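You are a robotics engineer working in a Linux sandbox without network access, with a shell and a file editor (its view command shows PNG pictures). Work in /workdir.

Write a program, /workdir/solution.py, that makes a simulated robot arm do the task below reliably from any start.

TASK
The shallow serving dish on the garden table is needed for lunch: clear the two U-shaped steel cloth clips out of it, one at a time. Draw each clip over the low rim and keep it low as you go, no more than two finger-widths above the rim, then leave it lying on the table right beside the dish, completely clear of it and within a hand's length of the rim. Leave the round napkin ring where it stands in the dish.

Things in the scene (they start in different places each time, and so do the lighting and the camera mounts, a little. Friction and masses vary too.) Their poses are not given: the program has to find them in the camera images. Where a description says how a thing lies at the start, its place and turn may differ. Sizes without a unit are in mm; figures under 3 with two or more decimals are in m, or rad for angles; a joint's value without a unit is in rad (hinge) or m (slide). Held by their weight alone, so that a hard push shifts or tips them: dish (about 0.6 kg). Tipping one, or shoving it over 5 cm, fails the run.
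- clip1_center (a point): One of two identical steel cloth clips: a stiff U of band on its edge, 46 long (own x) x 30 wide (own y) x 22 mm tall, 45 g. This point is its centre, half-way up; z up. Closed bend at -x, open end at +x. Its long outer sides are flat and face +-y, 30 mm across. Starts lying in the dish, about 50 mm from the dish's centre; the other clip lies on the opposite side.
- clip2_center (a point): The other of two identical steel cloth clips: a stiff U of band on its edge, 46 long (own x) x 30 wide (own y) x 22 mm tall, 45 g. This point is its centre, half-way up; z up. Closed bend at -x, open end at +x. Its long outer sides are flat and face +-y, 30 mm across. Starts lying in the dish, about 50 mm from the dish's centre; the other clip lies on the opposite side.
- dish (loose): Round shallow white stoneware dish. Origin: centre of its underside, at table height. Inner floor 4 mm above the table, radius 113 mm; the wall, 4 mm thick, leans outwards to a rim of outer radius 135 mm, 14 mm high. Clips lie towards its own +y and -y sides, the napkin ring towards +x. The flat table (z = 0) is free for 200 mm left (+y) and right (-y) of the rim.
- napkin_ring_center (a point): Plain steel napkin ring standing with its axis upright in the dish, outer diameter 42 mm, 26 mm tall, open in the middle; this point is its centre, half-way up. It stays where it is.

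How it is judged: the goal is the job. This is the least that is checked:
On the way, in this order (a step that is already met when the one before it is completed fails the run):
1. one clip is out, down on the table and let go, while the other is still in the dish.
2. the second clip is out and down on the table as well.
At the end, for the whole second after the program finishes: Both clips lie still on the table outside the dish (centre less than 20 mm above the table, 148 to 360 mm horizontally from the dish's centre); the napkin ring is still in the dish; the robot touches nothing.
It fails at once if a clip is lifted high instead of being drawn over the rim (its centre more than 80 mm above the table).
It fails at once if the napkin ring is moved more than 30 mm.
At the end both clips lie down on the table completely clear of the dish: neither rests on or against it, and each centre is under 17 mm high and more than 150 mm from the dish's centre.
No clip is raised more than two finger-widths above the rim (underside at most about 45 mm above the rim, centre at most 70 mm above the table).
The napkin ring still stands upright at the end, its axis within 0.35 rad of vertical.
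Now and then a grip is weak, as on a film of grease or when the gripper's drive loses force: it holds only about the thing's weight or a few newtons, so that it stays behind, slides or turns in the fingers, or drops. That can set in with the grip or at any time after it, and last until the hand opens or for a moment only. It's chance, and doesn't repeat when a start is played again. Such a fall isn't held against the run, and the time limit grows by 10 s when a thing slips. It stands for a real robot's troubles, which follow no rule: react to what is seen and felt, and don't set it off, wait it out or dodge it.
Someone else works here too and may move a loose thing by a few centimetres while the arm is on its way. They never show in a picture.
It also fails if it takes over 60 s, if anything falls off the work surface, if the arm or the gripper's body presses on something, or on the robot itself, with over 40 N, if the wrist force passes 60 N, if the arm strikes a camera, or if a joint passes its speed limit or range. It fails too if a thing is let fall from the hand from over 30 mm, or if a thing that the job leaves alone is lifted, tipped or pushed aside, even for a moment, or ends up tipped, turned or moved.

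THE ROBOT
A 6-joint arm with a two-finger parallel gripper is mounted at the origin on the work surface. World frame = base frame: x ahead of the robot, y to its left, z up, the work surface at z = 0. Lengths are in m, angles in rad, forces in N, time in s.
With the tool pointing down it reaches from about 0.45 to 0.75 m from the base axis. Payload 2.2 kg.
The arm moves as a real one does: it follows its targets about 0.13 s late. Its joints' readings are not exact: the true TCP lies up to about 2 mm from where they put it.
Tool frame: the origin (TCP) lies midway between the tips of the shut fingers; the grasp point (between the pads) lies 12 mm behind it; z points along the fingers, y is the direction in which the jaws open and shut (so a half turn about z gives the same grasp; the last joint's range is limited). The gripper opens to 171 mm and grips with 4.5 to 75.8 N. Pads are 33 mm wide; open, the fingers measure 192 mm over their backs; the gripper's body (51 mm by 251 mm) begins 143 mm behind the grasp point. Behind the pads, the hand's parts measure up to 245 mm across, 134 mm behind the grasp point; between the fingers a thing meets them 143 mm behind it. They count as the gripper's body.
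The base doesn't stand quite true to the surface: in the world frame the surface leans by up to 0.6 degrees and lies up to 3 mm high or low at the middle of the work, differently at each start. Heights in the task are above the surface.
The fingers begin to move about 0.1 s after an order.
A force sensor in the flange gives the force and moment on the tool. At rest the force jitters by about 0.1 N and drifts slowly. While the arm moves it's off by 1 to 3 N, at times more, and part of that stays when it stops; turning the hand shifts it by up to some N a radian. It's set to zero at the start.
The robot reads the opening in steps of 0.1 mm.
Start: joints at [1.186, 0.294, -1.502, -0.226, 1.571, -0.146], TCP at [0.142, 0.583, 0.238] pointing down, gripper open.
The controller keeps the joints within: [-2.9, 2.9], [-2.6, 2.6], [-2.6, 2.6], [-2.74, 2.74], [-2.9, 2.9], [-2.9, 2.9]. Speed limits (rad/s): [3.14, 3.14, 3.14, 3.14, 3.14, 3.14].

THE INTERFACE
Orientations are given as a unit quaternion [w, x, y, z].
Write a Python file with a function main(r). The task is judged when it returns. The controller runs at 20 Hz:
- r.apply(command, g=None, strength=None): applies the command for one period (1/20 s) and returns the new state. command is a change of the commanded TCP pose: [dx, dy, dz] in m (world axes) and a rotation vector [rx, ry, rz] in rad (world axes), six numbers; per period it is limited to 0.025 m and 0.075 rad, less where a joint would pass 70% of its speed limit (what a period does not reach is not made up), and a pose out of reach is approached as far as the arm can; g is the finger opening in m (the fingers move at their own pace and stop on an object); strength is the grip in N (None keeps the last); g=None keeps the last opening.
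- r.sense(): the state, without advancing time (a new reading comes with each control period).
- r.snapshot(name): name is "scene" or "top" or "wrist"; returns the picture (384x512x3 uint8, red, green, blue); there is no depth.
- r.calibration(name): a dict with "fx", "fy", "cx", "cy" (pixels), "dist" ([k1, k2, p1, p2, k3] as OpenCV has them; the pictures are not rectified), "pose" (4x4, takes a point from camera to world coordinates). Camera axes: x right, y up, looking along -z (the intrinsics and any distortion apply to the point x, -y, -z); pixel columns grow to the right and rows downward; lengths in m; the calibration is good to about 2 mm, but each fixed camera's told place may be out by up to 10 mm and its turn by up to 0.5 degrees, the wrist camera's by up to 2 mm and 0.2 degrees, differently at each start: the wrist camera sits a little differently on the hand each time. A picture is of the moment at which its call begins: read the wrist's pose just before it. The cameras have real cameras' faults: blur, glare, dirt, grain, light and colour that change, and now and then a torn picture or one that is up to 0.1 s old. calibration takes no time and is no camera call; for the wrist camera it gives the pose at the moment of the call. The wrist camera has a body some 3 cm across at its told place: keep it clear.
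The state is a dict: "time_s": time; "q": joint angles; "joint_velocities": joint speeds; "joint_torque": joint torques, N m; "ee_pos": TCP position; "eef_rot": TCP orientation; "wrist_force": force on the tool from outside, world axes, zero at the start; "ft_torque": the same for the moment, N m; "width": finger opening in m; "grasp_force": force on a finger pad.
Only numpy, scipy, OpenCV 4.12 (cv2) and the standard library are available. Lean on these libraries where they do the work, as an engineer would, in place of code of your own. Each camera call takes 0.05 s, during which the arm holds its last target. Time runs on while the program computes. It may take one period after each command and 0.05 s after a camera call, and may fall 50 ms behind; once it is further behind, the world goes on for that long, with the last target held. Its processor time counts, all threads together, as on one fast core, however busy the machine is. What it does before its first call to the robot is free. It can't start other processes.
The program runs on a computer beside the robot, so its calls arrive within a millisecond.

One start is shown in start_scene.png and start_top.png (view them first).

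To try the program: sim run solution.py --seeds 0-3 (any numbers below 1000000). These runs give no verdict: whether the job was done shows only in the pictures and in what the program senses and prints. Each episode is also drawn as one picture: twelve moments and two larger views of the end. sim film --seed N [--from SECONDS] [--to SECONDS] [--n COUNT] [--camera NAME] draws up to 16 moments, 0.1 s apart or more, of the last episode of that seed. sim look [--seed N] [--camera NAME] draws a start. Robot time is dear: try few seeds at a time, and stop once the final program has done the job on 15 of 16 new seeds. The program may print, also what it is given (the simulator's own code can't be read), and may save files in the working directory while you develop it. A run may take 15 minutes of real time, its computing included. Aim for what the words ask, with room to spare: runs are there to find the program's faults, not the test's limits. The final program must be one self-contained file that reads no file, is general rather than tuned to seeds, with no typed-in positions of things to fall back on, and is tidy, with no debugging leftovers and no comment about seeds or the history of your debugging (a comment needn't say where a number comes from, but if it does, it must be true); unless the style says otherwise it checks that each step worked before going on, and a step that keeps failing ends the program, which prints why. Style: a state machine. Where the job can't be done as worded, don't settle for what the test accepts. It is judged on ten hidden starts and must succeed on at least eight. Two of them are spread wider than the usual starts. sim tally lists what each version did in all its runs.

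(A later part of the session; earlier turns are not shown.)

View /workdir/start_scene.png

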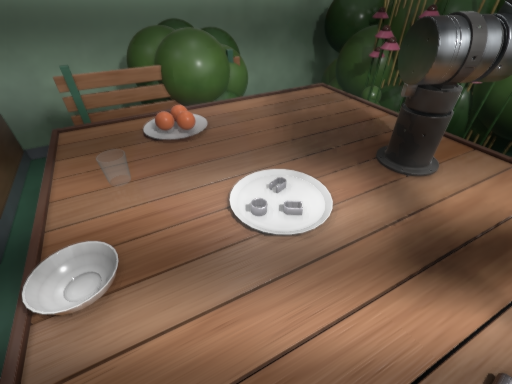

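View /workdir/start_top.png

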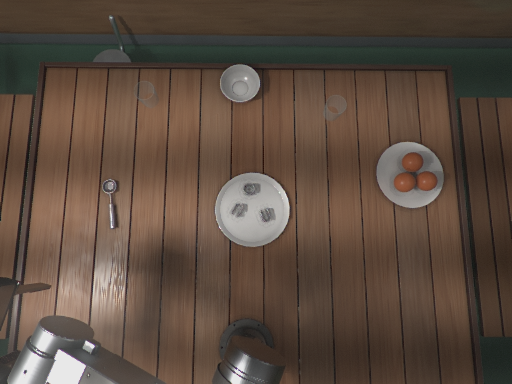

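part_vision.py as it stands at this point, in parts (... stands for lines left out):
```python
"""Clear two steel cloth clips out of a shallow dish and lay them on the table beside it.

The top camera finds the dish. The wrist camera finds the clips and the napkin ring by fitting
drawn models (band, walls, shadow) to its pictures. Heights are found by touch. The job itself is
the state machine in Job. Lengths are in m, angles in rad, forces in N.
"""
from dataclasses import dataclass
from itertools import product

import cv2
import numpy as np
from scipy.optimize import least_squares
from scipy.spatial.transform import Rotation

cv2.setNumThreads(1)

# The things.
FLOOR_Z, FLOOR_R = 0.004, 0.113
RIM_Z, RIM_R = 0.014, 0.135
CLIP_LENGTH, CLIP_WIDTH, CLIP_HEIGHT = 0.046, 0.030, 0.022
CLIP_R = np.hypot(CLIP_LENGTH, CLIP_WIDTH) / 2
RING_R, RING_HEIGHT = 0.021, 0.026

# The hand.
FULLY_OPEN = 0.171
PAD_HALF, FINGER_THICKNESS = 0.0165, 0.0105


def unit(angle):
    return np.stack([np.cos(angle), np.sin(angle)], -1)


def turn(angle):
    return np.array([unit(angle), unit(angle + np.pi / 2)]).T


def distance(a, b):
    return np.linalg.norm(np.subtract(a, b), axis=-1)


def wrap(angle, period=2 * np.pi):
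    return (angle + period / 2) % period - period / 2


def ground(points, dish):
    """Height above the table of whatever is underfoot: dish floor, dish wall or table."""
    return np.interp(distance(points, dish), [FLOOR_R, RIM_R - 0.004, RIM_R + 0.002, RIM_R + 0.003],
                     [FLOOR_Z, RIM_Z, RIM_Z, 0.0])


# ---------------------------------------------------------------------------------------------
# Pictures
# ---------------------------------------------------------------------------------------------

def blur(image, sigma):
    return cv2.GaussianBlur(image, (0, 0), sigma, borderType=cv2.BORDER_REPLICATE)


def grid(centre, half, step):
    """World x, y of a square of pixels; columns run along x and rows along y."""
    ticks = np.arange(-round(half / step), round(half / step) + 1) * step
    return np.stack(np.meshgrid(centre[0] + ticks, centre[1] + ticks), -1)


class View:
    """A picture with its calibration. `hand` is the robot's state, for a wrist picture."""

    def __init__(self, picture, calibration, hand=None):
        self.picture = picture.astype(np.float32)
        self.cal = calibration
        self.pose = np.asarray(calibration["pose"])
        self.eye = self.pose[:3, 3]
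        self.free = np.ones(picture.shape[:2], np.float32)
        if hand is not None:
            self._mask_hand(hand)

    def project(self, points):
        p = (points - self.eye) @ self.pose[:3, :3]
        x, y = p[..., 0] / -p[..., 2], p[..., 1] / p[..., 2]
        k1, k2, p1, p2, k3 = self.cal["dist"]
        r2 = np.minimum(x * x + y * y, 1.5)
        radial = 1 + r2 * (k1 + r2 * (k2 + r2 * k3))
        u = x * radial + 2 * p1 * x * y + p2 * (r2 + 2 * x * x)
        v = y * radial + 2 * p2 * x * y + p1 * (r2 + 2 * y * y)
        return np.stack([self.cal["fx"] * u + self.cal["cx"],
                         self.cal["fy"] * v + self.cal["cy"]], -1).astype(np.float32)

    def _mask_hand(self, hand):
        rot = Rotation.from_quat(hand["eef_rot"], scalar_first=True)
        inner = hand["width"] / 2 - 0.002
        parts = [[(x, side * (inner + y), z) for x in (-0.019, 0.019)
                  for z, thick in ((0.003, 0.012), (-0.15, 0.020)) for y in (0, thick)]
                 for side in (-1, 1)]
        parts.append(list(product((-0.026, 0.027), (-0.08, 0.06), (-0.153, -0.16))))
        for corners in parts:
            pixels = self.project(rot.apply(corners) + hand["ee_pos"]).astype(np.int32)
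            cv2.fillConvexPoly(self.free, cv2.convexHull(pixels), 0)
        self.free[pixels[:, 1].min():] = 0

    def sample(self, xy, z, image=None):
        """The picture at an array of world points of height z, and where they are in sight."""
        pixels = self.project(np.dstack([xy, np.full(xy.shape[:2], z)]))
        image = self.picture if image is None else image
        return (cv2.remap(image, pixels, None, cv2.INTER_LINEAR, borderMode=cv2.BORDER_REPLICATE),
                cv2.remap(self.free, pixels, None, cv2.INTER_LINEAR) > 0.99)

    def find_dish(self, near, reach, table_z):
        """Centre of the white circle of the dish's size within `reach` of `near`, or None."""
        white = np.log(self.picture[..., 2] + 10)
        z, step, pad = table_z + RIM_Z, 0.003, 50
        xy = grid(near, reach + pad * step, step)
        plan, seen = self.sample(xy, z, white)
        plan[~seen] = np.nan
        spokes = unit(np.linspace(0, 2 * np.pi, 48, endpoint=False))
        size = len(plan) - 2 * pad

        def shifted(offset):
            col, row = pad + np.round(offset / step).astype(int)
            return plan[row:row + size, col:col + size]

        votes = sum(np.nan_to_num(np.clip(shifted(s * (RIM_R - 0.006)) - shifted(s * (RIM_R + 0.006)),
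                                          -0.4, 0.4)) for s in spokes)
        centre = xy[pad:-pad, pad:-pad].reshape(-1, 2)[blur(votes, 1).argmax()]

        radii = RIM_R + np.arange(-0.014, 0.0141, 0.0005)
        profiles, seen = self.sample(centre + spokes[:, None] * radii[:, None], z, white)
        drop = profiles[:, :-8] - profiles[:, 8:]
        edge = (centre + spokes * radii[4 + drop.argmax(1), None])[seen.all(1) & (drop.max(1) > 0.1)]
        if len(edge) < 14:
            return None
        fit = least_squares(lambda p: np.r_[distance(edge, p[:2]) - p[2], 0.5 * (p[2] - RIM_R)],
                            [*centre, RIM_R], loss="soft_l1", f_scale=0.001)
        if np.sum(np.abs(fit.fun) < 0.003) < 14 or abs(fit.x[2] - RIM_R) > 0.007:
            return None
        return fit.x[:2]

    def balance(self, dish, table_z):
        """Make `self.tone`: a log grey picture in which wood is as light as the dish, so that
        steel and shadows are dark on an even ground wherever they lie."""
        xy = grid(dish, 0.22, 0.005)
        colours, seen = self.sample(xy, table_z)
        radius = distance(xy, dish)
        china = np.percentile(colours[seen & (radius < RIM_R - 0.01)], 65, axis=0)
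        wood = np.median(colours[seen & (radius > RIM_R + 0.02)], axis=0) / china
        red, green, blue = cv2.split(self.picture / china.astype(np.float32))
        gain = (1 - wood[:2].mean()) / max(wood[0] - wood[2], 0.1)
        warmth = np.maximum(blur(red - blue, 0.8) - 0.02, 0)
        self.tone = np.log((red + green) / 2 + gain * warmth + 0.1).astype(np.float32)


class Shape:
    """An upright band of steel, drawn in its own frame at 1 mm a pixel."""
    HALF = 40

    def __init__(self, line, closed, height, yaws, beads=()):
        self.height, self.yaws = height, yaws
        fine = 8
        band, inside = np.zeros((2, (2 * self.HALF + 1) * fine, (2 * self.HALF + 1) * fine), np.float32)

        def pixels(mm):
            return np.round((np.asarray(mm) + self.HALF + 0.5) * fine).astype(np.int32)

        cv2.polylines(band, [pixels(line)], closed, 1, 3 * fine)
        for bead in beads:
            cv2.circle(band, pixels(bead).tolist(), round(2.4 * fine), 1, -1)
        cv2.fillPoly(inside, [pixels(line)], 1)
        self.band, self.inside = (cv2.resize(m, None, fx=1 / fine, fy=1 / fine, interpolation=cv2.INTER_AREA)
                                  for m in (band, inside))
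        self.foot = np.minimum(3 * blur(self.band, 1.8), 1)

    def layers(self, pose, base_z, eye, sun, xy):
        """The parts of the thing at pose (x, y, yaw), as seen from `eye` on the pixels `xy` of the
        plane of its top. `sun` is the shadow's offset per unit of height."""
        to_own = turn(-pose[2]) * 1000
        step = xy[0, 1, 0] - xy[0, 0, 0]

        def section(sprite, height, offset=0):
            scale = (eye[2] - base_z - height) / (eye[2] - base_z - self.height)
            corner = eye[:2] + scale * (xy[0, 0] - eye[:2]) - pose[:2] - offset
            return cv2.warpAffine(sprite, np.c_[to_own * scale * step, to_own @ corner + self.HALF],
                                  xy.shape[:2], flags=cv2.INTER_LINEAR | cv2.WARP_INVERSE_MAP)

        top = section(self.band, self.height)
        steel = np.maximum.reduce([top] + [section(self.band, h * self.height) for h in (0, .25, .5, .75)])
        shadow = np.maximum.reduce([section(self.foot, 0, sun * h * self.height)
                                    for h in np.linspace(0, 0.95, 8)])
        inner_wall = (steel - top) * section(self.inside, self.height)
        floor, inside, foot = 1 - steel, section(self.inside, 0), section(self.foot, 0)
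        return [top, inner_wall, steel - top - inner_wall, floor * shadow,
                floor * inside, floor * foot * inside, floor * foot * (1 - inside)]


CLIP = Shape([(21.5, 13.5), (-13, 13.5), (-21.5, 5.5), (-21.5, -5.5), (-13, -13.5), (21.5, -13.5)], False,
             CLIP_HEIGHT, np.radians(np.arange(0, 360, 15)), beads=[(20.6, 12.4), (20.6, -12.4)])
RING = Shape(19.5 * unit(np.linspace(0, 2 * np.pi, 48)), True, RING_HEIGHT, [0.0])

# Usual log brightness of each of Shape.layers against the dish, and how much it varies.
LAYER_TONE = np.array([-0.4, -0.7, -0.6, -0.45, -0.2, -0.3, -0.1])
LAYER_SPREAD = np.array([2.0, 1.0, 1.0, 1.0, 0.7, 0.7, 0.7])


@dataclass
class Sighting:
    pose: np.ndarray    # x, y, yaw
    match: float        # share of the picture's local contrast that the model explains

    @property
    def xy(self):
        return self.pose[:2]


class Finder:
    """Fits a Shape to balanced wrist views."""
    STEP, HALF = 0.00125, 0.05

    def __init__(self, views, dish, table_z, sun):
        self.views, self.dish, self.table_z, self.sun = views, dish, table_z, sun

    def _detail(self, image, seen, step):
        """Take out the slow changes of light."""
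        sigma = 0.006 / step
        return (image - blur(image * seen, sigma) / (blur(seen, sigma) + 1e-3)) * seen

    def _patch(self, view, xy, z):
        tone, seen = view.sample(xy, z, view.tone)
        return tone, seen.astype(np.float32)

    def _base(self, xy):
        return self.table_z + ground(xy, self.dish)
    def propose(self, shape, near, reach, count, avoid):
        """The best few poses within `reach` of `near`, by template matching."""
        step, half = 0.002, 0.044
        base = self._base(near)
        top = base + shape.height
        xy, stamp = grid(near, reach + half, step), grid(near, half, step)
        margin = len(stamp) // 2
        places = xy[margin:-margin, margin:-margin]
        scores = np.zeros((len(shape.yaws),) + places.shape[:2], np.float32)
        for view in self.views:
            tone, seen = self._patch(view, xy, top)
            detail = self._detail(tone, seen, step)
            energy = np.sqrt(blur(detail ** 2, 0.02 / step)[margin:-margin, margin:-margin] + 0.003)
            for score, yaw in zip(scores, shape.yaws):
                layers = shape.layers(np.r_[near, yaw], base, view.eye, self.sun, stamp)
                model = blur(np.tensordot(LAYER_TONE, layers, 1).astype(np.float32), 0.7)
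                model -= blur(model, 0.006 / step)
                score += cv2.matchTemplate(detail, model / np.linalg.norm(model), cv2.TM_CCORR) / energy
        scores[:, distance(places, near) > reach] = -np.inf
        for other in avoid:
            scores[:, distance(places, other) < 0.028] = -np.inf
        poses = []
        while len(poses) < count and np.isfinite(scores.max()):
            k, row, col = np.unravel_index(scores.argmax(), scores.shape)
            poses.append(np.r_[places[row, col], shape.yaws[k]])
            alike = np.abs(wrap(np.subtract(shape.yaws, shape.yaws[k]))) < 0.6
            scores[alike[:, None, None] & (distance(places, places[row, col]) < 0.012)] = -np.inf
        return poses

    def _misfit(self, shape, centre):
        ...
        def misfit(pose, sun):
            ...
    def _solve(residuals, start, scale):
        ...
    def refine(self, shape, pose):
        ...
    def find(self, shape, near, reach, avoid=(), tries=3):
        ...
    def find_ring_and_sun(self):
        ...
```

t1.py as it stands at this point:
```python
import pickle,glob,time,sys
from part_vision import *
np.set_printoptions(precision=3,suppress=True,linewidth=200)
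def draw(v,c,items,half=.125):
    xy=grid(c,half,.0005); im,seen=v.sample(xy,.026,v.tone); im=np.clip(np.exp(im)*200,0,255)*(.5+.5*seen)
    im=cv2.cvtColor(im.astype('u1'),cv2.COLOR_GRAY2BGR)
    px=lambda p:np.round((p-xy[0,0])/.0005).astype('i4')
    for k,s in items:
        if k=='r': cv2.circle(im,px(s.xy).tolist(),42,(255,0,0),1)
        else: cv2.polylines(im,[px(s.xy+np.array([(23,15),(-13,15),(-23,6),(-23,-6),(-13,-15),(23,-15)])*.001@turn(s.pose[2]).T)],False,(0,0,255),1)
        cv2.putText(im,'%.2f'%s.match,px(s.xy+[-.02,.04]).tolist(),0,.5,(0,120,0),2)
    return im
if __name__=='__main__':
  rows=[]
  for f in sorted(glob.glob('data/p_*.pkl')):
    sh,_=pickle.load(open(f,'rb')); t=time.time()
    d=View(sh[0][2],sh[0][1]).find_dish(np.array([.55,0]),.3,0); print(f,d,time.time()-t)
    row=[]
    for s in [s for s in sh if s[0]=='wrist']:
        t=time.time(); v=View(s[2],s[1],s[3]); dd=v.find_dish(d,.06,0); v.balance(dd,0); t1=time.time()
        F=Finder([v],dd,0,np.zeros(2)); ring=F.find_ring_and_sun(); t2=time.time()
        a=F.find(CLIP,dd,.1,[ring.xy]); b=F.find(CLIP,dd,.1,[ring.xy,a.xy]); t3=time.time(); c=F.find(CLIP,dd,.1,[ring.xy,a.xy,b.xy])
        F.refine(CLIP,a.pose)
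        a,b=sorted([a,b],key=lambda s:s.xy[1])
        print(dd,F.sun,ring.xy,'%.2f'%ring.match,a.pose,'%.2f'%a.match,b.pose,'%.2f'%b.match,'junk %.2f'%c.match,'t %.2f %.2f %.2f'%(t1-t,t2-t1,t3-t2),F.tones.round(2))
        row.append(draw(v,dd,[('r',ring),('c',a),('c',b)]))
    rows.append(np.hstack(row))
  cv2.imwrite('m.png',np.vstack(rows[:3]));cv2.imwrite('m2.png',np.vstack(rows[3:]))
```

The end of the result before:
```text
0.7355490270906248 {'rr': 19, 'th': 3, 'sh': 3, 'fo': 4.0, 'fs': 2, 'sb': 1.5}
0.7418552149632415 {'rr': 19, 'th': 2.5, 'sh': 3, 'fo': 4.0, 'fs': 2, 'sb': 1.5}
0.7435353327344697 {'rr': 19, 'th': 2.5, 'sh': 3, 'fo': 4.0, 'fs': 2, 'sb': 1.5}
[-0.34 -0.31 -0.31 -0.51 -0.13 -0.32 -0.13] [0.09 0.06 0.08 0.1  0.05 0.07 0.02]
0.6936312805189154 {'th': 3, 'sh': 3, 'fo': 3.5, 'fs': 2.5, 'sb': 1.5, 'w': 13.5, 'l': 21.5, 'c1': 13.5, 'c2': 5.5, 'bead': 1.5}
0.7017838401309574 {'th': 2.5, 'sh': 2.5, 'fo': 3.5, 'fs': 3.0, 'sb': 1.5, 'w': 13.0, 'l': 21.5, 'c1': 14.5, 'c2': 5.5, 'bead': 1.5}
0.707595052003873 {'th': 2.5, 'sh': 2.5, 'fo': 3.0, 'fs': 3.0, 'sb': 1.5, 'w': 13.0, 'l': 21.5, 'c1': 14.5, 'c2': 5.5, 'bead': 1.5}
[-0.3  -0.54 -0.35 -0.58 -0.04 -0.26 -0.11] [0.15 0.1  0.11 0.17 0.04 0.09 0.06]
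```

```bash
cd /workdir; python3 - <<'E'
s=open('part_vision.py').read()
s=s[:s.index('class Shape:')]
s+='''# ---------------------------------------------------------------------------------------------
# Finding the steel things
# ---------------------------------------------------------------------------------------------

class Shape:
    """An upright band of steel along `line` (mm), drawn in its own frame at 1 mm a pixel."""
    HALF = 40

    def __init__(self, line, width, height, yaws, beads=(), solid=False):
        self.width, self.height, self.yaws = width, height, np.radians(yaws)
        line, mm = np.array(line, float), grid((0, 0), self.HALF, 1)
        off_line = np.min([off_segment(mm, a, b) for a, b in zip(line, line[1:])]
                          + [np.maximum(distance(mm, bead) - 1.3, 0) for bead in beads], axis=0)
        self.inside = cv2.fillPoly(np.zeros(mm.shape[:2], np.float32),
                                   [np.round(line + self.HALF).astype(np.int32)], 1)
        if solid:
            off_line *= 1 - self.inside
        self.band = np.clip(1.85 - off_line, 0, 1).astype(np.float32)
        self.foot = np.exp(-0.5 * ((off_line - 3.7) / 2.3) ** 2).astype(np.float32)

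    def layers(self, pose, base_z, eye, sun, xy):
        """The parts of the thing at pose (x, y, yaw), as seen from `eye` on the pixels `xy` of the
        plane of its top. `sun` is the shadow's offset per unit of height."""
        to_own = turn(-pose[2]) * 1000
        step = xy[0, 1, 0] - xy[0, 0, 0]

        def section(sprite, height, offset=0):
            scale = (eye[2] - base_z - height) / (eye[2] - base_z - self.height)
            corner = eye[:2] + scale * (xy[0, 0] - eye[:2]) - pose[:2] - offset
            return cv2.warpAffine(sprite, np.column_stack([to_own * scale * step, to_own @ corner + self.HALF]),
                                  xy.shape[:2], flags=cv2.INTER_LINEAR | cv2.WARP_INVERSE_MAP)

        top = section(self.band, self.height)
        steel = np.maximum.reduce([top] + [section(self.band, h * self.height) for h in (0, 0.25, 0.5, 0.75)])
        shadow = np.maximum.reduce([section(self.band, 0, sun * self.height * k / 11) for k in range(12)])
        inner_wall = (steel - top) * section(self.inside, self.height)
        floor, inside, foot = 1 - steel, section(self.inside, 0), section(self.foot, 0)
        return [top, inner_wall, steel - top - inner_wall, floor * blur(shadow, 0.0018 / step),
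                floor * inside, floor * foot * inside, floor * foot * (1 - inside)]


CLIP = Shape([(21.5, 13.3), (-14, 13.3), (-21.5, 5.5), (-21.5, -5.5), (-14, -13.3), (21.5, -13.3)],
             CLIP_WIDTH, CLIP_HEIGHT, range(0, 360, 15), beads=[(20.5, 12.2), (20.5, -12.2)])
CLIP_ON_SIDE = Shape([(21.5, 9.5), (-21.5, 9.5), (-21.5, -9.5), (21.5, -9.5), (21.5, 9.5)],
                     CLIP_HEIGHT, CLIP_WIDTH, range(0, 180, 15), solid=True)
RING = Shape(19.2 * unit(np.linspace(0, 2 * np.pi, 33)), 2 * RING_R, RING_HEIGHT, [0])

# Usual log brightness of each of Shape.layers against the dish, and how firmly a fit is held to it.
LAYER_TONE = np.array([-0.32, -0.45, -0.34, -0.55, -0.08, -0.3, -0.12])
LAYER_HOLD = np.array([0.5, 1.0, 1.0, 1.0, 2.0, 2.0, 2.0])
GOOD_MATCH = 0.35


@dataclass(eq=False)
class Sighting:
    shape: Shape
    pose: np.ndarray    # x, y, yaw
    match: float        # share of the picture's local contrast that the model explains

    @property
    def xy(self):
        return self.pose[:2]

    def outline(self):
        """Points along the edge of its footprint."""
        if self.shape is RING:
            return self.xy + RING_R * unit(np.linspace(0, 2 * np.pi, 24))
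        return self.xy + rectangle(CLIP_LENGTH / 2, self.shape.width / 2) @ turn(self.pose[2]).T


def minimise(residuals, start, steps):
    """Least squares with finite differences of size `steps`: the best values and 1 - the misfit."""
    fit = least_squares(lambda u: residuals(start + (u - 100) * steps), np.full(len(start), 100.0),
                        diff_step=0.01, method="trf", x_scale=0.05, max_nfev=5, ftol=0.01)
    return start + (fit.x - 100) * steps, 1 - 2 * fit.cost


class Finder:
    """Fits Shapes to balanced wrist views."""

    def __init__(self, views, dish, table_z, sun):
        self.views, self.dish, self.table_z, self.sun = views, dish, table_z, sun

    @staticmethod
    def _detail(view, xy, z):
        """The view's tone on a level plane without the slow changes of light, and what is in sight."""
        tone, seen = view.sample(xy, z, view.tone)
        seen, sigma = seen.astype(np.float32), 0.006 / (xy[0, 1, 0] - xy[0, 0, 0])
        return (tone - blur(tone * seen, sigma) / (blur(seen, sigma) + 1e-3)) * seen, seen

    def _base(self, xy):
        return self.table_z + min(ground(xy, self.dish), FLOOR_Z)

    def _propose(self, shape, near, reach, count, avoid=()):
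        """The best few (score, pose) within `reach` of `near`, by template matching."""
        step, half = 0.002, 0.046
        base = self._base(near)
        xy, stamp = grid(near, reach + half, step), grid(near, half, step)
        core = (slice(len(stamp) // 2, -(len(stamp) // 2)),) * 2
        places = xy[core]
        scores = np.zeros((len(shape.yaws),) + places.shape[:2], np.float32)
        for view in self.views:
            detail, _ = self._detail(view, xy, base + shape.height)
            energy = np.sqrt(blur(detail ** 2, 0.02 / step)[core] + 0.003)
            for score, yaw in zip(scores, shape.yaws):
                layers = shape.layers(np.append(near, yaw), base, view.eye, self.sun, stamp)
                model = blur(np.tensordot(LAYER_TONE, layers, 1).astype(np.float32), 0.7)
                model -= blur(model, 0.006 / step)
                score += cv2.matchTemplate(detail, model / np.linalg.norm(model), cv2.TM_CCORR) / energy
        scores[:, distance(places, near) > reach] = -np.inf
        for other in avoid:
            scores[:, distance(places, other) < CLIP_R] = -np.inf
        found = []
        while len(found) < count and np.isfinite(scores.max()):
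            k, row, col = np.unravel_index(scores.argmax(), scores.shape)
            found.append((scores.max(), np.append(places[row, col], shape.yaws[k])))
            alike = np.abs(wrap(shape.yaws - shape.yaws[k])) < 0.6
            scores[alike[:, None, None] & (distance(places, places[row, col]) < shape.width * 0.9)] = -np.inf
        return found

    def _misfit(self, shape, centre):
        """A function of (pose, sun): what the model leaves unexplained around `centre`."""
        step, half, noise = 0.0015, 0.048, 1.5
        base, xy = self._base(centre), grid(centre, half, step)
        radius = distance(xy, centre)
        window = np.clip((half - radius) / 0.02, 0, 1).astype(np.float32)
        patches = []
        for view in self.views:
            detail, seen = self._detail(view, xy, base + shape.height)
            if seen[radius < 0.022].mean() > 0.75:
                patches.append((view, window * seen, (detail * window).ravel()))

        def misfit(pose, sun):
            parts = [] if patches else [np.ones(1)]
            for view, weight, detail in patches:
                layers = np.dstack(shape.layers(pose, base, view.eye, sun, xy))
                layers = blur(layers, 0.8) - cv2.blur(cv2.blur(layers, (9, 9)), (11, 11))
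                basis = (layers * weight[..., None]).reshape(len(detail), -1)
                tones = np.linalg.solve(basis.T @ basis + np.diag(LAYER_HOLD ** 2),
                                        basis.T @ detail + LAYER_HOLD ** 2 * LAYER_TONE)
                left = np.concatenate([detail - basis @ tones, LAYER_HOLD * (tones - LAYER_TONE), [noise ** 0.5]])
                parts.append(left / np.sqrt((detail @ detail + noise) * len(patches)))
            return np.concatenate(parts)

        return misfit

    def refine(self, shape, pose):
        misfit = self._misfit(shape, pose[:2])
        return Sighting(shape, *minimise(lambda p: misfit(p, self.sun), pose, np.array([0.0005, 0.0005, 0.025])))

    def find(self, shape, near, reach, avoid=(), tries=2):
        """The best sighting within `reach` of `near`, away from the points in `avoid`."""
        sightings = [self.refine(shape, pose) for _, pose in self._propose(shape, near, reach, tries, avoid)]
        return max(sightings, key=lambda s: s.match, default=Sighting(shape, np.append(near, 0), 0))

    def find_all_in_dish(self):
        """The ring and the two clips, when nothing is known of them or of the light's direction."""
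        lights = []
        for self.sun in unit(np.linspace(0, 2 * np.pi, 12, endpoint=False)):
            spots = self._propose(RING, self.dish, FLOOR_R - 0.01, 3)
            lights.append((sum(score for score, _ in spots), self.sun, [pose for _, pose in spots]))
        _, self.sun, spots = max(lights, key=lambda light: light[0])
        pairs = [(self.refine(RING, pose), self.find(CLIP, pose[:2], 0.016)) for pose in spots]
        pairs.sort(key=lambda pair: pair[1].match - pair[0].match)
        things = [pairs[0][0], pairs[1][1], pairs[2][1]]
        misfits = [(self._misfit(t.shape, t.xy), t.pose) for t in things]
        self.sun, _ = minimise(lambda sun: np.concatenate([misfit(pose, sun) for misfit, pose in misfits]),
                               self.sun, np.full(2, 0.04))
        return [self.refine(t.shape, t.pose) for t in things]


'''
s=s.replace('''def ground(points''','''def off_segment(points, a, b):
    """Distance of points from the straight piece from a to b."""
    along = np.clip((points - a) @ (b - a) / ((b - a) @ (b - a) + 1e-12), 0, 1)
    return distance(points, a + along[..., None] * (b - a))


def rectangle(half_x, half_y):
    """Points along the edge of a rectangle about the origin."""
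    edge = [(u, v) for u, v in product(np.linspace(-1, 1, 9), repeat=2) if max(abs(u), abs(v)) == 1]
    return np.array(edge) * (half_x, half_y)


def ground(points''')
open('part_vision.py','w').write(s)
E
cat > part_job.py <<'E'
# ---------------------------------------------------------------------------------------------
# Planning
# ---------------------------------------------------------------------------------------------

@dataclass
class Grasp:
    xy: np.ndarray
    yaw: float
    opening: float
    room: float = 0.0   # least gap between a finger and any thing

    def fingers(self):
        """Points along the edges of both fingertips."""
        tip = rectangle(PAD_HALF, FINGER_THICKNESS / 2)
        out = np.array([0, (self.opening + FINGER_THICKNESS) / 2])
        return self.xy + np.vstack([tip + out, tip - out]) @ turn(self.yaw).T


def plan_grasp(clip, others, dish):
    """A grasp across the clip's long sides, near its middle, with the most room for the fingers."""
    azimuth = np.arctan2(clip.xy[1], clip.xy[0])
    yaw = azimuth + wrap(clip.pose[2] - azimuth, np.pi)
    obstacles = np.vstack([other.outline() for other in others])
    options = []
    for gap, shift in product((0.012, 0.009, 0.006, 0.004), (0, -0.005, 0.005, -0.01, 0.01)):
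        grasp = Grasp(clip.xy + (shift - 0.001) * unit(clip.pose[2]), yaw, clip.shape.width + 2 * gap)
        tips = grasp.fingers()
        grasp.room = min(gap, cdist(tips, obstacles).min())
        options.append((grasp.room - 0.3 * abs(shift) - 0.3 * np.ptp(ground(tips, dish)), grasp))
    return max(options, key=lambda option: option[0])[1]


def plan_carry(start, others, dish):
    """(cost, waypoints) of a short way to the table left or right of the dish, past the other things."""
    centres = np.array([other.xy for other in others])
    bearings = np.radians([side + off for side in (90, -90) for off in range(-24, 25, 12)])
    bends = [[]] + [[start + 0.06 * u] for u in unit(np.linspace(0, 2 * np.pi, 12, endpoint=False))]
    options = []
    for goal, bend in product(dish + PLACE_R * unit(bearings), bends):
        way = [start, *bend, goal]
        legs = list(zip(way, way[1:]))
        nearest = np.min([off_segment(centres, a, b) for a, b in legs], axis=0)
        crowding = np.maximum(np.minimum(distance(centres, start), 0.08) - nearest, 0).sum()
        crowding += np.maximum(0.09 - distance(centres, goal), 0).sum()
        strain = sum(abs(np.hypot(*p) - np.clip(np.hypot(*p), *REACH)) for p in way[1:])
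        options.append((sum(distance(a, b) for a, b in legs) + 0.03 * len(bend) + 15 * crowding + 5 * strain,
                        way[1:]))
    return min(options, key=lambda option: option[0])


def lies_clear(clip, dish):
    """Whether the clip is off the dish with room to spare, and still right beside it."""
    return (distance(clip.outline(), dish).min() > RIM_R + 0.01
            and RIM_R + 0.025 < distance(clip.xy, dish) < RIM_R + 0.13)


# ---------------------------------------------------------------------------------------------
# The arm
# ---------------------------------------------------------------------------------------------

def pointing_down(yaw, xy):
    """The hand pointing down at xy. Close to the base it leans a little, to spare the elbow's range."""
    radius = np.hypot(*xy)
    lean = np.clip((0.41 - radius) / 0.3, 0, 0.25)
    return (Rotation.from_rotvec(lean * np.array([-xy[1], xy[0], 0]) / radius)
            * Rotation.from_euler("xz", [np.pi, yaw]))


class Arm:
    PERIOD = 0.05
    CONTACT_FORCE = 3.0

    def __init__(self, robot):
        self.robot = robot
        self.state = robot.sense()
        self._take_pose()

    def _take_pose(self):
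        self.pos = np.array(self.state["ee_pos"])
        self.rot = Rotation.from_quat(self.state["eef_rot"], scalar_first=True)

    def step(self, shift=(0, 0, 0), spin=(0, 0, 0), opening=None, strength=None):
        self.state = self.robot.apply(np.concatenate([shift, spin]), opening, strength)
        self.pos = self.pos + shift
        self.rot = Rotation.from_rotvec(spin) * self.rot

    def settle(self):
        """Wait until the arm is still, then take its measured pose as the target's."""
        for count in range(20):
            self.step()
            if count >= 4 and np.abs(self.state["joint_velocities"]).max() < 0.02:
                break
        self._take_pose()

    def glide(self, pos, rot=None, speed=0.35, opening=None, stop=None):
        """Move in a straight line with a soft start and end. False if `stop()` cut it short."""
        shift = pos - self.pos
        spin = np.zeros(3) if rot is None else (rot * self.rot.inv()).as_rotvec()
        length, angle = np.linalg.norm(shift), np.linalg.norm(spin)
        duration = max(1.5 * length / speed, 1.5 * angle / 1.35, np.sqrt(6 * length / 1.2), np.sqrt(angle), 0.1)
        u = np.linspace(0, 1, int(np.ceil(duration / self.PERIOD)) + 1)
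        for share in np.diff(u * u * (3 - 2 * u)):
            self.step(shift * share, spin * share, opening)
            if stop and stop():
                return False
        return True

    def go(self, pos, rot=None, opening=None, tolerance=0.0015):
        """Move there and come to rest. False if the arm could not get there."""
        for _ in range(3):
            self.glide(pos, rot, opening=opening)
            self.settle()
            if distance(self.pos, pos) < tolerance:
                return True
        return False

    def rise_to(self, z, stop=None):
        return self.glide(np.append(self.pos[:2], max(z, self.pos[2])), speed=0.15, stop=stop)

    def set_fingers(self, opening, strength=None):
        """Order an opening and wait until the fingers have reached it or stopped on something."""
        widths = []
        while len(widths) < 40:
            self.step(opening=opening, strength=strength)
            widths.append(self.state["width"])
            if abs(widths[-1] - opening) < 0.001 or (len(widths) > 5 and np.ptp(widths[-3:]) < 0.0003):
                break
        return widths[-1]

    def touch_down(self, creep_z, lowest_z):
        """Go straight down, slowly below `creep_z`, until something bears against the hand.
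        Returns the height of the touch, or None if there was none down to `lowest_z`."""
        forces = [self.state["wrist_force"][2]] * 3
        while self.state["ee_pos"][2] > lowest_z + 0.0005 and len(forces) < 140:
            speed = 0.03 if self.pos[2] > creep_z else 0.012
            self.step((0, 0, max(-speed * self.PERIOD, lowest_z - self.pos[2])))
            forces.append(self.state["wrist_force"][2])
            if forces[-1] - np.median(forces[-12:-1]) > self.CONTACT_FORCE:
                height = self.state["ee_pos"][2]
                self.step((0, 0, height - self.pos[2]))
                return height
        return None

    def wrist_view(self):
        self.state = self.robot.sense()
        calibration = self.robot.calibration("wrist")
        return View(self.robot.snapshot("wrist"), calibration, self.state)


# ---------------------------------------------------------------------------------------------
# The job
# ---------------------------------------------------------------------------------------------

class GiveUp(Exception):
    """A step keeps failing."""


class Job:
    """Each state is a method that does one step, checks it, and returns the next state.

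    locate -> survey -> choose -> approach -> descend -> grip -> carry -> set_down -> survey ...
    Any step that fails leads back to survey. The job ends in choose, when both clips lie clear.
    """

    def __init__(self, robot):
        self.robot, self.arm = robot, Arm(robot)
        self.failures = Counter()
        self.time_limit = TIME_LIMIT
        self.table_z = 0.0
        self.dish = self.sun = self.ring = None
        self.clips = []
        self.target = self.grasp = None     # index of the clip being moved, and how it is taken
        self.held_width = self.hang = None  # hang: how far the clip reaches below the fingertips

    def run(self):
        state = self.locate
        try:
            while state:
                if self.arm.state["time_s"] > self.time_limit:
                    raise GiveUp(f"out of time before step '{state.__name__}'")
                state = state()
        except GiveUp as reason:
            self.say(f"giving up: {reason}")

    def say(self, text):
        print(f"{self.arm.state['time_s']:5.1f} s  {text}")

    def retry(self, state, why):
        """Note a failure of the running step and name the state to go on with."""
        self.say(why)
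        self.failures[why] += 1
        if self.failures[why] >= MAX_FAILURES:
            raise GiveUp(f"{why}, {MAX_FAILURES} times")
        return state

    def others(self, index):
        return [self.ring, self.clips[1 - index]]

    def finder(self, views):
        """A Finder for these views, with the dish's place brought up to date; None if it isn't seen."""
        found = [(view, view.find_dish(self.dish, 0.07, self.table_z)) for view in views]
        found = [(view, centre) for view, centre in found if centre is not None]
        if not found:
            return None
        self.dish = found[-1][1]
        views = [view for view, centre in found if distance(centre, self.dish) < 0.008]
        for view in views:
            view.balance(self.dish, self.table_z)
        return Finder(views, self.dish, self.table_z, self.sun)

    def lost_hold(self):
        return self.arm.state["width"] < self.held_width - 0.005

    # --- states ---

    def locate(self):
        """Find the dish, roughly, with the top camera."""
        view = View(self.robot.snapshot("top"), self.robot.calibration("top"))
        self.dish = view.find_dish(np.array([np.mean(REACH), 0]), 0.36, self.table_z)
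        if self.dish is None:
            return self.retry(self.locate, "no dish in the top picture")
        return self.survey

    def survey(self):
        """Look at the dish and the table beside it from two places, and find everything."""
        self.arm.rise_to(self.table_z + HOVER_Z)
        aside = 0.02 * (-1) ** sum(self.failures.values())
        views = []
        for back, left, height, nearest in ((0.09, aside, 0.16, 0.36), (0.04, -aside, 0.09, 0.40)):
            xy = self.dish + (-back, left - 0.02)
            xy *= max(1, nearest / np.hypot(*xy))
            self.arm.go(np.append(xy, height), pointing_down(0, REACH), FULLY_OPEN, tolerance=0.03)
            views.append(self.arm.wrist_view())
        finder = self.finder(views)
        if finder is None:
            return self.retry(self.survey, "no dish in the wrist pictures")

        if self.ring is None:
            ring, *clips = finder.find_all_in_dish()
        else:
            ring, clips = self.track(finder)
        if min(thing.match for thing in (ring, *clips)) < GOOD_MATCH:
            return self.retry(self.survey, "the ring or a clip was not seen clearly")
        self.sun, self.ring, self.clips = finder.sun, ring, clips
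        return self.choose

    def track(self, finder):
        """Find the ring and the clips again: where they were, or else further and further around."""
        things = [self.ring, *self.clips]
        found = [finder.refine(thing.shape, thing.pose) for thing in things]
        for k, old in enumerate(things):
            if old.match > 0 and found[k].match > max(GOOD_MATCH, old.match - 0.15):
                continue
            shapes = [RING] if old.shape is RING else [CLIP, CLIP_ON_SIDE]
            avoid = [other.xy for other in found if other is not found[k] and other.match > GOOD_MATCH]
            for reach in (0.06, 0.12):
                found[k] = max((finder.find(shape, old.xy, reach, avoid, 3) for shape in shapes),
                               key=lambda s: s.match)
                if found[k].match > GOOD_MATCH + 0.1:
                    break
        return found[0], found[1:]

    def choose(self):
        """Finish, or pick the next clip: one that is half-way out, else the easier one."""
        waiting = [k for k, clip in enumerate(self.clips) if not lies_clear(clip, self.dish)]
        if not waiting:
            gaps = [round(1000 * (distance(clip.outline(), self.dish).min() - RIM_R)) for clip in self.clips]
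            self.say(f"done: the clips lie {gaps[0]} and {gaps[1]} mm clear of the rim")
            return None

        def effort(k):
            clip, others = self.clips[k], self.others(k)
            half_out = distance(clip.xy, self.dish) > FLOOR_R
            return (not half_out,
                    plan_carry(clip.xy, others, self.dish)[0] - 30 * plan_grasp(clip, others, self.dish).room)

        self.target = min(waiting, key=effort)
        return self.approach

    def approach(self):
        """Hover over the clip, and see that it still lies between the fingers."""
        clip, others = self.clips[self.target], self.others(self.target)
        grasp = plan_grasp(clip, others, self.dish)
        if not self.arm.go(np.append(grasp.xy, self.table_z + HOVER_Z), pointing_down(grasp.yaw, grasp.xy),
                           clip.shape.width + 0.03, tolerance=0.004):
            return self.retry(self.survey, "the hand could not get over the clip")
        finder = self.finder([self.arm.wrist_view() for _ in range(2)])
        seen = finder and finder.refine(clip.shape, clip.pose)
        if (not seen or seen.match < max(GOOD_MATCH, clip.match - 0.25) or distance(seen.xy, clip.xy) > 0.008
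                or abs(seen.pose[2] - clip.pose[2]) > 0.3):
            return self.retry(self.survey, "the clip is not where it was seen")
        self.clips[self.target] = seen
        self.grasp = plan_grasp(seen, others, self.dish)
        self.grasp.yaw = grasp.yaw + wrap(self.grasp.yaw - grasp.yaw, np.pi)
        if self.grasp.room < 0.002:
            return self.retry(self.survey, "no room for the fingers beside the clip")
        return self.descend

    def descend(self):
        """Lower the fingers on both sides of the clip until they touch, then back off a little."""
        arm, grasp = self.arm, self.grasp
        rot = pointing_down(grasp.yaw, grasp.xy)
        if not arm.go(np.append(grasp.xy, self.table_z + CARRY_Z + 0.004), rot, grasp.opening):
            return self.retry(self.survey, "the hand could not line up with the clip")
        tips = grasp.fingers()
        normal = rot.apply((0, 0, 1))
        underfoot = ground(tips, self.dish)
        expected = self.table_z + np.max(underfoot + (tips - grasp.xy) @ normal[:2] / normal[2])
        touch = arm.touch_down(expected + 0.006, expected - 0.012)
        if touch is None or touch > expected + 0.011:
            return self.retry(self.survey, "the fingers did not come down beside the clip")
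        if np.ptp(underfoot) < 0.001:
            self.table_z += touch - expected
        base = self.table_z + FLOOR_Z * (distance(grasp.xy, self.dish) < RIM_R)
        height = max(touch + 0.002, base + 0.006)
        self.hang = height - base
        arm.rise_to(height)
        return self.grip

    def grip(self):
        """Close the fingers; their opening must match the clip."""
        self.held_width = self.arm.set_fingers(0.0, GRIP_FORCE)
        if min(abs(self.held_width - width) for width in (CLIP_WIDTH, CLIP_HEIGHT)) > 0.0045:
            self.arm.set_fingers(self.grasp.opening)
            self.clips[self.target].match = 0
            return self.retry(self.survey, "the fingers did not close on the clip's sides")
        return self.carry

    def carry(self):
        """Draw the clip just over the rim to its place beside the dish."""
        arm, height = self.arm, self.table_z + CARRY_Z
        _, way = plan_carry(arm.pos[:2], self.others(self.target), self.dish)
        if not (arm.rise_to(height, self.lost_hold)
                and all(arm.glide(np.append(xy, height), speed=0.16, stop=self.lost_hold) for xy in way)):
            return self.dropped
        arm.settle()
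        if self.lost_hold():
            return self.dropped
        self.finder([arm.wrist_view()])
        if distance(arm.pos[:2], self.dish) < PLACE_R - 0.015:
            return self.retry(self.carry, "the clip is not yet far enough from the dish")
        return self.set_down

    def set_down(self):
        """Lower the clip until it bears on the table, and let go."""
        arm = self.arm
        arm.touch_down(self.table_z + self.hang + 0.004, self.table_z)
        if self.lost_hold():
            return self.dropped
        arm.set_fingers(self.held_width + 0.02)
        clip = self.clips[self.target]
        clip.pose[:2], clip.match = arm.pos[:2], 0
        self.say(f"clip {self.target + 1} set down")
        return self.survey

    def dropped(self):
        """The clip has left the fingers: look for it around where that happened."""
        clip = self.clips[self.target]
        clip.pose[:2], clip.match = self.arm.state["ee_pos"][:2], 0
        self.time_limit += SLIP_ALLOWANCE
        self.arm.step(opening=self.grasp.opening)
        return self.retry(self.survey, f"clip {self.target + 1} slipped from the fingers")


def main(r):
    Job(r).run()
E
python3 - <<'E'
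s=open('part_vision.py').read()
s=s.replace('from dataclasses','from collections import Counter\nfrom dataclasses').replace('from scipy.spatial.transform','from scipy.spatial.distance import cdist\nfrom scipy.spatial.transform')
s=s.replace('''0.0165, 0.0105
''','''0.0165, 0.0105
REACH = (0.45, 0.75)        # distances from the base at which the hand can point straight down

# The job. Heights are of the fingertips above the table.
HOVER_Z = 0.05
CARRY_Z = RIM_Z + CLIP_HEIGHT + 0.002   # a clip that has slid to the very fingertips still clears the rim
PLACE_R = RIM_R + 0.06                  # from the dish's centre to a clip's place on the table
GRIP_FORCE = 20.0
MAX_FAILURES = 4                        # of one kind
TIME_LIMIT, SLIP_ALLOWANCE = 60.0, 10.0
''')
open('solution.py','w').write(s+open('part_job.py').read())
E
rm part_*.py; sed -i 's/part_vision/solution/' t1.py
cat > t4.py <<'E'
import pickle,glob,time,sys
from solution import *
np.set_printoptions(precision=3,suppress=True,linewidth=200)
for f in sorted(glob.glob('data/p_*.pkl')):
    sh,_=pickle.load(open(f,'rb'))
    d=View(sh[0][2],sh[0][1]).find_dish(np.array([.6,0]),.36,0); print(f,d)
    V=[View(s[2],s[1],s[3]) for s in sh if s[0]=='wrist']; dd=V[1].find_dish(d,.07,0)
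    for v in V: v.balance(dd,0)
    for vs in (V[:2],V[:1],V[1:2],V[2:3]):
        t=time.time(); F=Finder(vs,dd,0,None); T=F.find_all_in_dish(); t=time.time()-t
        T[1:]=sorted(T[1:],key=lambda s:s.xy[1])
        print(F.sun,*['%s %.2f'%(s.pose,s.match) for s in T],'t %.2f'%t,'| wrong',np.array([F.find(CLIP,T[0].xy,.016).match,F.refine(RING,T[1].pose).match,F.refine(RING,T[2].pose).match,F.find(CLIP_ON_SIDE,T[1].xy,.016).match,F.find(CLIP,dd,.1,[s.xy for s in T]).match]).round(2))
E
OMP_NUM_THREADS=1 python3 t4.py
```

```text
data/p_0.454_0.152.pkl [0.452 0.151]
[0.946 0.475] [ 0.384  0.133 -0.063] 0.19 [0.446 0.079 3.698] 0.39 [0.447 0.201 0.027] 0.26 t 1.02 | wrong [0.2  0.2  0.17 0.29 0.24]
[0.935 0.51 ] [ 0.384  0.132 -0.284] 0.21 [0.447 0.079 3.627] 0.39 [0.447 0.201 0.04 ] 0.27 t 0.62 | wrong [0.18 0.21 0.16 0.3  0.23]
[0.872 0.435] [0.384 0.133 0.563] 0.18 [0.446 0.079 3.739] 0.39 [0.447 0.201 0.056] 0.27 t 0.81 | wrong [0.21 0.22 0.27 0.29 0.26]
[-1.187 -0.164] [0.468 0.084 0.   ] 0.00 [0.399 0.132 4.556] 0.63 [0.468 0.2   3.113] 0.30 t 0.57 | wrong [0.   0.21 0.71 0.23 0.  ]
data/p_0.470_0.076.pkl [0.467 0.075]
[0.588 0.813] [0.519 0.023 0.276] 0.31 [0.439 0.007 1.574] 0.63 [0.415 0.099 3.115] 0.59 t 1.38 | wrong [0.42 0.28 0.21 0.45 0.41]
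[0.623 0.888] [0.518 0.022 0.35 ] 0.32 [0.439 0.007 1.583] 0.64 [0.415 0.099 3.117] 0.61 t 0.68 | wrong [0.45 0.3  0.19 0.49 0.39]
[0.55  0.824] [0.519 0.023 0.001] 0.29 [0.438 0.007 1.565] 0.59 [ 0.407  0.071 -0.108] 0.43 t 0.69 | wrong [0.38 0.27 0.06 0.47 0.55]
[0.39 0.83] [0.434 0.005 0.   ] 0.00 [0.525 0.031 0.549] 0.26 [0.417 0.099 3.115] 0.41 t 0.47 | wrong [0.   0.11 0.26 0.17 0.36]
data/p_0.510_-0.060.pkl [ 0.509 -0.06 ]
[ 0.649 -0.949] [ 0.579 -0.048 -0.06 ] 0.70 [ 0.503 -0.121  4.095] 0.61 [0.49  0.003 4.143] 0.67 t 1.43 | wrong [0.21 0.22 0.17 0.22 0.06]
[ 0.644 -0.936] [ 0.578 -0.048 -0.053] 0.72 [ 0.503 -0.121  4.092] 0.61 [0.49  0.003 4.148] 0.62 t 0.92 | wrong [0.22 0.23 0.15 0.21 0.06]
[ 0.64  -0.979] [ 0.579 -0.048  0.128] 0.68 [ 0.503 -0.121  4.096] 0.61 [0.49  0.003 4.139] 0.72 t 0.78 | wrong [0.23 0.22 0.19 0.33 0.07]
[ 0.674 -0.928] [ 0.58  -0.047 -0.076] 0.62 [ 0.504 -0.121  4.09 ] 0.68 [0.491 0.003 4.134] 0.74 t 0.77 | wrong [0.24 0.34 0.17 0.35 0.13]
data/p_0.542_0.108.pkl [0.542 0.106]
[ 0.004 -1.107] [ 0.627  0.108 -0.138] 0.77 [0.557 0.075 0.266] 0.76 [0.518 0.152 3.608] 0.74 t 1.39 | wrong [0.3  0.24 0.27 0.31 0.21]
[ 0.007 -1.089] [ 0.627  0.108 -0.22 ] 0.77 [0.557 0.075 0.267] 0.76 [0.518 0.151 3.606] 0.74 t 0.69 | wrong [0.31 0.24 0.27 0.32 0.21]
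[ 0.008 -1.128] [ 0.627  0.108 -0.167] 0.78 [0.557 0.075 0.267] 0.76 [0.518 0.152 3.605] 0.75 t 0.72 | wrong [0.38 0.23 0.27 0.29 0.21]
[-0.003 -1.166] [ 0.628  0.108 -0.127] 0.76 [0.559 0.075 0.264] 0.78 [0.52  0.151 3.617] 0.72 t 0.70 | wrong [0.27 0.25 0.28 0.35 0.15]
data/p_0.562_-0.016.pkl [ 0.56  -0.016]
[ 0.035 -1.109] [ 0.617 -0.012  0.003] 0.77 [ 0.512 -0.043  0.775] 0.70 [0.573 0.047 0.336] 0.81 t 1.25 | wrong [0.26 0.26 0.23 0.41 0.14]
[ 0.04  -1.118] [ 0.617 -0.012 -0.031] 0.77 [ 0.511 -0.043  0.77 ] 0.72 [0.573 0.047 0.334] 0.80 t 0.67 | wrong [0.4  0.23 0.25 0.4  0.13]
[ 0.034 -1.096] [ 0.617 -0.012  0.014] 0.77 [ 0.512 -0.042  0.787] 0.69 [0.574 0.047 0.338] 0.81 t 0.67 | wrong [0.25 0.26 0.23 0.44 0.23]
[ 0.071 -1.179] [ 0.619 -0.011 -0.066] 0.74 [ 0.513 -0.044  0.773] 0.76 [0.576 0.047 0.336] 0.80 t 0.62 | wrong [0.25 0.16 0.26 0.39 0.18]
data/p_0.626_-0.004.pkl [ 0.624 -0.003]
[-0.005 -1.195] [ 0.668 -0.031  0.052] 0.70 [ 0.576 -0.056  0.362] 0.56 [0.641 0.057 3.376] 0.70 t 1.27 | wrong [0.27 0.17 0.23 0.32 0.33]
[-0.012 -1.194] [ 0.668 -0.031 -0.014] 0.69 [ 0.576 -0.057  0.342] 0.64 [0.641 0.057 3.375] 0.68 t 0.65 | wrong [0.22 0.17 0.22 0.34 0.07]
[ 0.003 -1.193] [ 0.668 -0.031 -0.015] 0.70 [ 0.577 -0.056  0.377] 0.49 [0.641 0.057 3.374] 0.72 t 0.67 | wrong [0.28 0.18 0.24 0.31 0.09]
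[-0.009 -1.209] [ 0.671 -0.028 -0.239] 0.74 [ 0.578 -0.055  0.362] 0.68 [0.643 0.058 3.368] 0.72 t 0.68 | wrong [0.26 0.19 0.23 0.35 0.23]
```

```bash
cd /workdir; python3 - <<'E'
s=open('solution.py').read()
a=s.index('    def find_all_in_dish'); b=s.index('        pairs = [(self.refine(RING')
s=s[:a]+'''    def find_all_in_dish(self):
        """The ring and the two clips, when nothing is known of them or of the light's direction."""
        lights = []
        for sun in unit(np.linspace(0, 2 * np.pi, 12, endpoint=False)):
            self.sun = sun
            spots = self._propose(RING, self.dish, FLOOR_R - 0.01, 3)
            misfit = sum(np.sum(self._misfit(RING, pose[:2])(pose, sun) ** 2) for pose in spots)
            lights.append((misfit, sun, spots))
        best = None
        for _, sun, spots in sorted(lights, key=lambda light: light[0])[:3]:
            self.sun = sun
            things = self._identify(spots)
            worst = min(thing.match for thing in things)
            if best is None or worst > best[0]:
                best = worst, self.sun, things
            if worst > GOOD_MATCH + 0.1:
                break
        _, self.sun, things = best
        return things

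    def _identify(self, spots):
        """Tell the ring from the clips at three spots, and fit the light's direction to their shadows."""
'''+s[b:]
s=s.replace("found.append((scores.max(), np.append(places[row, col], shape.yaws[k])))","found.append(np.append(places[row, col], shape.yaws[k]))").replace("for _, pose in self._propose","for pose in self._propose").replace("The best few (score, pose) within","The best few poses within").replace("GOOD_MATCH = 0.35","GOOD_MATCH = 0.38")
open('solution.py','w').write(s)
E
OMP_NUM_THREADS=1 python3 t4.py
cat > tail.py <<'E'

import pickle as _pk
class _Rec:
    def __init__(s,r): s.r=r; s.log=[]; s.shots=[]; s.ev=[]; s.job=None
    def apply(s,c,g=None,st=None):
        if HOOK: c,g,st=HOOK(s,c,g,st)
        x=s.r.apply(c,g,st); s.log.append((x,np.array(c),g,s.ev[-1][1] if s.ev else '')); return x
    def sense(s): return s.r.sense()
    def calibration(s,n): return s.r.calibration(n)
    def snapshot(s,n):
        c=s.r.calibration(n); x=s.r.sense(); im=s.r.snapshot(n); s.shots.append((n,c,im,x,len(s.ev)-1)); return im
HOOK=None
#HOOK#
def main(r):
    np.set_printoptions(precision=3,suppress=True,linewidth=200)
    R=_Rec(r); J=Job(R); R.job=J
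    def wrapf(n):
        f=getattr(J,n)
        def g():
            e=[r.sense()['time_s'],n,None]; R.ev.append(e); o=f()
            e[2]=dict(dish=J.dish,sun=J.sun,tz=J.table_z,things=[(('r' if t.shape is RING else 'c' if t.shape is CLIP else 's'),t.pose.copy(),t.match) for t in [J.ring,*J.clips] if t])
            if n=='survey': print('   %.1f survey'%e[0],J.dish,*['%s%s %.2f'%t for t in e[2]['things']])
            if n=='approach': t=J.clips[J.target]; print('   %.1f approach'%e[0],t.pose,'%.2f'%t.match,J.grasp and '%.3f %.4f'%(J.grasp.opening,J.grasp.room))
            if n=='grip': print('   %.1f grip w %.4f tz %.4f hang %.4f'%(e[0],J.held_width,J.table_z,J.hang))
            return o
        g.__name__=n; setattr(J,n,g)
    for n in 'locate survey choose approach descend grip carry set_down dropped'.split(): wrapf(n)
    try: J.run()
    finally:
        d=R.ev[0][2]['dish']; n='data/r_%.3f_%.3f.pkl'%tuple(d); print(n); _pk.dump((R.shots,R.log,R.ev),open(n,'wb'))
E
cat solution.py tail.py > dev.py; sim run dev.py --seeds 1,7
```

```text
data/p_0.454_0.152.pkl [0.452 0.151]
[-1.092 -0.138] [ 0.472  0.207 -0.045] 0.75 [0.464 0.085 3.91 ] 0.75 [0.397 0.135 4.597] 0.60 t 2.81 | wrong [0.29 0.23 0.28 0.3  0.34]
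[-1.095 -0.137] [0.472 0.207 0.048] 0.75 [0.465 0.086 3.906] 0.76 [0.397 0.135 4.601] 0.62 t 1.43 | wrong [0.31 0.16 0.29 0.33 0.34]
[-1.116 -0.138] [ 0.472  0.207 -0.181] 0.76 [0.465 0.085 3.911] 0.74 [0.4   0.136 4.529] 0.51 t 1.45 | wrong [0.31 0.12 0.18 0.27 0.36]
[-0.865 -0.494] [0.467 0.088 0.241] 0.34 [0.401 0.133 4.516] 0.40 [0.468 0.206 3.14 ] 0.23 t 1.59 | wrong [0.   0.16 0.22 0.26 0.01]
data/p_0.470_0.076.pkl [0.467 0.075]
[-0.566 -0.842] [0.533 0.04  0.004] 0.69 [0.448 0.02  1.571] 0.68 [0.43  0.12  3.129] 0.49 t 1.55 | wrong [0.35 0.34 0.18 0.38 0.25]
[-0.565 -0.829] [0.533 0.04  0.23 ] 0.70 [0.448 0.02  1.55 ] 0.71 [0.43  0.12  3.139] 0.51 t 0.86 | wrong [0.37 0.32 0.18 0.4  0.2 ]
[-0.574 -0.858] [ 0.533  0.04  -0.095] 0.69 [0.448 0.021 1.568] 0.66 [0.43  0.12  3.114] 0.49 t 0.85 | wrong [0.36 0.34 0.19 0.36 0.23]
[-0.723 -0.603] [0.534 0.041 0.019] 0.52 [0.45  0.02  1.561] 0.68 [0.43  0.115 3.111] 0.70 t 0.78 | wrong [0.28 0.   0.36 0.2  0.22]
data/p_0.510_-0.060.pkl [ 0.509 -0.06 ]
[ 0.649 -0.949] [ 0.579 -0.048 -0.06 ] 0.70 [ 0.503 -0.121  4.095] 0.61 [0.49  0.003 4.143] 0.67 t 1.52 | wrong [0.21 0.22 0.17 0.22 0.06]
[ 0.644 -0.936] [ 0.578 -0.048 -0.053] 0.72 [ 0.503 -0.121  4.092] 0.61 [0.49  0.003 4.148] 0.62 t 0.81 | wrong [0.22 0.23 0.15 0.21 0.06]
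[ 0.64  -0.979] [ 0.579 -0.048  0.128] 0.68 [ 0.503 -0.121  4.096] 0.61 [0.49  0.003 4.139] 0.72 t 0.78 | wrong [0.23 0.22 0.19 0.33 0.07]
[ 0.561 -0.742] [ 0.579 -0.047 -0.025] 0.57 [ 0.504 -0.121  4.09 ] 0.66 [0.491 0.003 4.12 ] 0.73 t 1.26 | wrong [0.19 0.32 0.21 0.29 0.16]
data/p_0.542_0.108.pkl [0.542 0.106]
[ 0.277 -0.955] [ 0.626  0.108 -0.111] 0.58 [0.556 0.074 0.268] 0.62 [0.514 0.15  0.44 ] 0.55 t 1.61 | wrong [0.36 0.3  0.28 0.29 0.12]
[ 0.007 -1.089] [ 0.627  0.108 -0.22 ] 0.77 [0.557 0.075 0.267] 0.76 [0.518 0.151 3.606] 0.74 t 0.69 | wrong [0.31 0.24 0.27 0.32 0.21]
[ 0.276 -0.977] [ 0.625  0.109 -0.131] 0.51 [0.556 0.074 0.264] 0.63 [0.515 0.15  0.462] 0.56 t 0.82 | wrong [0.34 0.3  0.29 0.29 0.31]
[-0.003 -1.166] [ 0.628  0.108 -0.127] 0.76 [0.559 0.075 0.264] 0.78 [0.52  0.151 3.617] 0.72 t 0.80 | wrong [0.27 0.25 0.28 0.35 0.15]
data/p_0.562_-0.016.pkl [ 0.56  -0.016]
[ 0.035 -1.109] [ 0.617 -0.012  0.003] 0.77 [ 0.512 -0.043  0.775] 0.70 [0.573 0.047 0.336] 0.81 t 1.49 | wrong [0.26 0.26 0.23 0.41 0.14]
[ 0.04  -1.118] [ 0.617 -0.012 -0.031] 0.77 [ 0.511 -0.043  0.77 ] 0.72 [0.573 0.047 0.334] 0.80 t 0.80 | wrong [0.4  0.23 0.25 0.4  0.13]
[ 0.034 -1.096] [ 0.617 -0.012  0.014] 0.77 [ 0.512 -0.042  0.787] 0.69 [0.574 0.047 0.338] 0.81 t 0.79 | wrong [0.25 0.26 0.23 0.44 0.23]
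[ 0.041 -0.802] [ 0.619 -0.011  0.05 ] 0.68 [ 0.513 -0.044  0.784] 0.61 [0.576 0.047 0.322] 0.72 t 0.74 | wrong [0.3  0.18 0.31 0.34 0.23]
data/p_0.626_-0.004.pkl [ 0.624 -0.003]
[-0.005 -1.195] [ 0.668 -0.031  0.052] 0.70 [ 0.576 -0.056  0.362] 0.56 [0.641 0.057 3.376] 0.70 t 1.38 | wrong [0.27 0.17 0.23 0.32 0.33]
[-0.012 -1.194] [ 0.668 -0.031 -0.014] 0.69 [ 0.576 -0.057  0.342] 0.64 [0.641 0.057 3.375] 0.68 t 0.71 | wrong [0.22 0.17 0.22 0.34 0.07]
[ 0.003 -1.193] [ 0.668 -0.031 -0.015] 0.70 [ 0.577 -0.056  0.377] 0.49 [0.641 0.057 3.374] 0.72 t 0.74 | wrong [0.28 0.18 0.24 0.31 0.09]
[-0.068 -1.034] [ 0.671 -0.028  0.257] 0.69 [ 0.578 -0.055  0.346] 0.62 [0.643 0.059 3.361] 0.71 t 0.74 | wrong [0.27 0.25 0.26 0.34 0.1 ]
seed 1: ran (28.99 s, 0.99 s of it while the program computed)
  peaks (forces smoothed over 0.04 s; joint_speed as a share of its limit): {'wrist_N': 12.22, 'joint_speed': 0.47}
  printed:
       0.1 survey [0.455 0.14 ] r[ 0.473  0.208 -0.053] 0.65 c[0.463 0.088 3.856] 0.59 c[0.401 0.138 4.602] 0.49
       4.0 approach [0.463 0.085 3.868] 0.59 0.054 0.0120
       7.6 grip w 0.0300 tz 0.0009 hang 0.0060
     11.9 s  clip 1 set down
       11.9 survey [0.457 0.14 ] r[ 0.474  0.208 -0.068] 0.65 c[ 0.497 -0.049  3.88 ] 0.44 c[0.401 0.138 4.603] 0.46
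       15.4 approach [0.4   0.132 4.58 ] 0.62 0.054 0.0120
       19.7 grip w 0.0299 tz 0.0013 hang 0.0060
     24.1 s  clip 2 set down
       24.1 survey [0.458 0.14 ] r[ 0.475  0.208 -0.089] 0.66 c[ 0.497 -0.049  3.878] 0.43 c[0.375 0.321 4.651] 0.51
     27.5 s  done: the clips lie 34 and 36 mm clear of the rim
    data/r_0.452_0.151.pkl
seed 7: ran (29.06 s, 1.31 s of it while the program computed)
  peaks (forces smoothed over 0.04 s; joint_speed as a share of its limit): {'wrist_N': 11.07, 'joint_speed': 0.59}
  printed:
       0.1 survey [ 0.501 -0.019] r[ 0.567  0.007 -0.038] 0.75 c[ 0.451 -0.035  2.886] 0.67 c[0.492 0.043 5.31 ] 0.81
       5.4 approach [0.494 0.043 5.327] 0.75 0.054 0.0120
       9.2 grip w 0.0304 tz 0.0024 hang 0.0060
     13.3 s  clip 2 set down
       13.3 survey [ 0.502 -0.02 ] r[0.567 0.006 0.003] 0.77 c[ 0.451 -0.035  2.878] 0.68 c[0.463 0.17  5.27 ] 0.53
       16.4 approach [ 0.452 -0.035  2.9  ] 0.54 0.054 0.0120
       20.2 grip w 0.0301 tz 0.0015 hang 0.0060
     24.8 s  clip 1 set down
       24.8 survey [ 0.503 -0.02 ] r[0.568 0.006 0.006] 0.75 c[ 0.427 -0.196  2.89 ] 0.52 c[0.463 0.171 5.27 ] 0.52
     27.6 s  done: the clips lie 40 and 33 mm clear of the rim
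    data/r_0.504_-0.024.pkl
seed 1 drawn, picture: /workdir/pics/film_9_1.png
seed 7 drawn, picture: /workdir/pics/film_9_7.png
2 run
```

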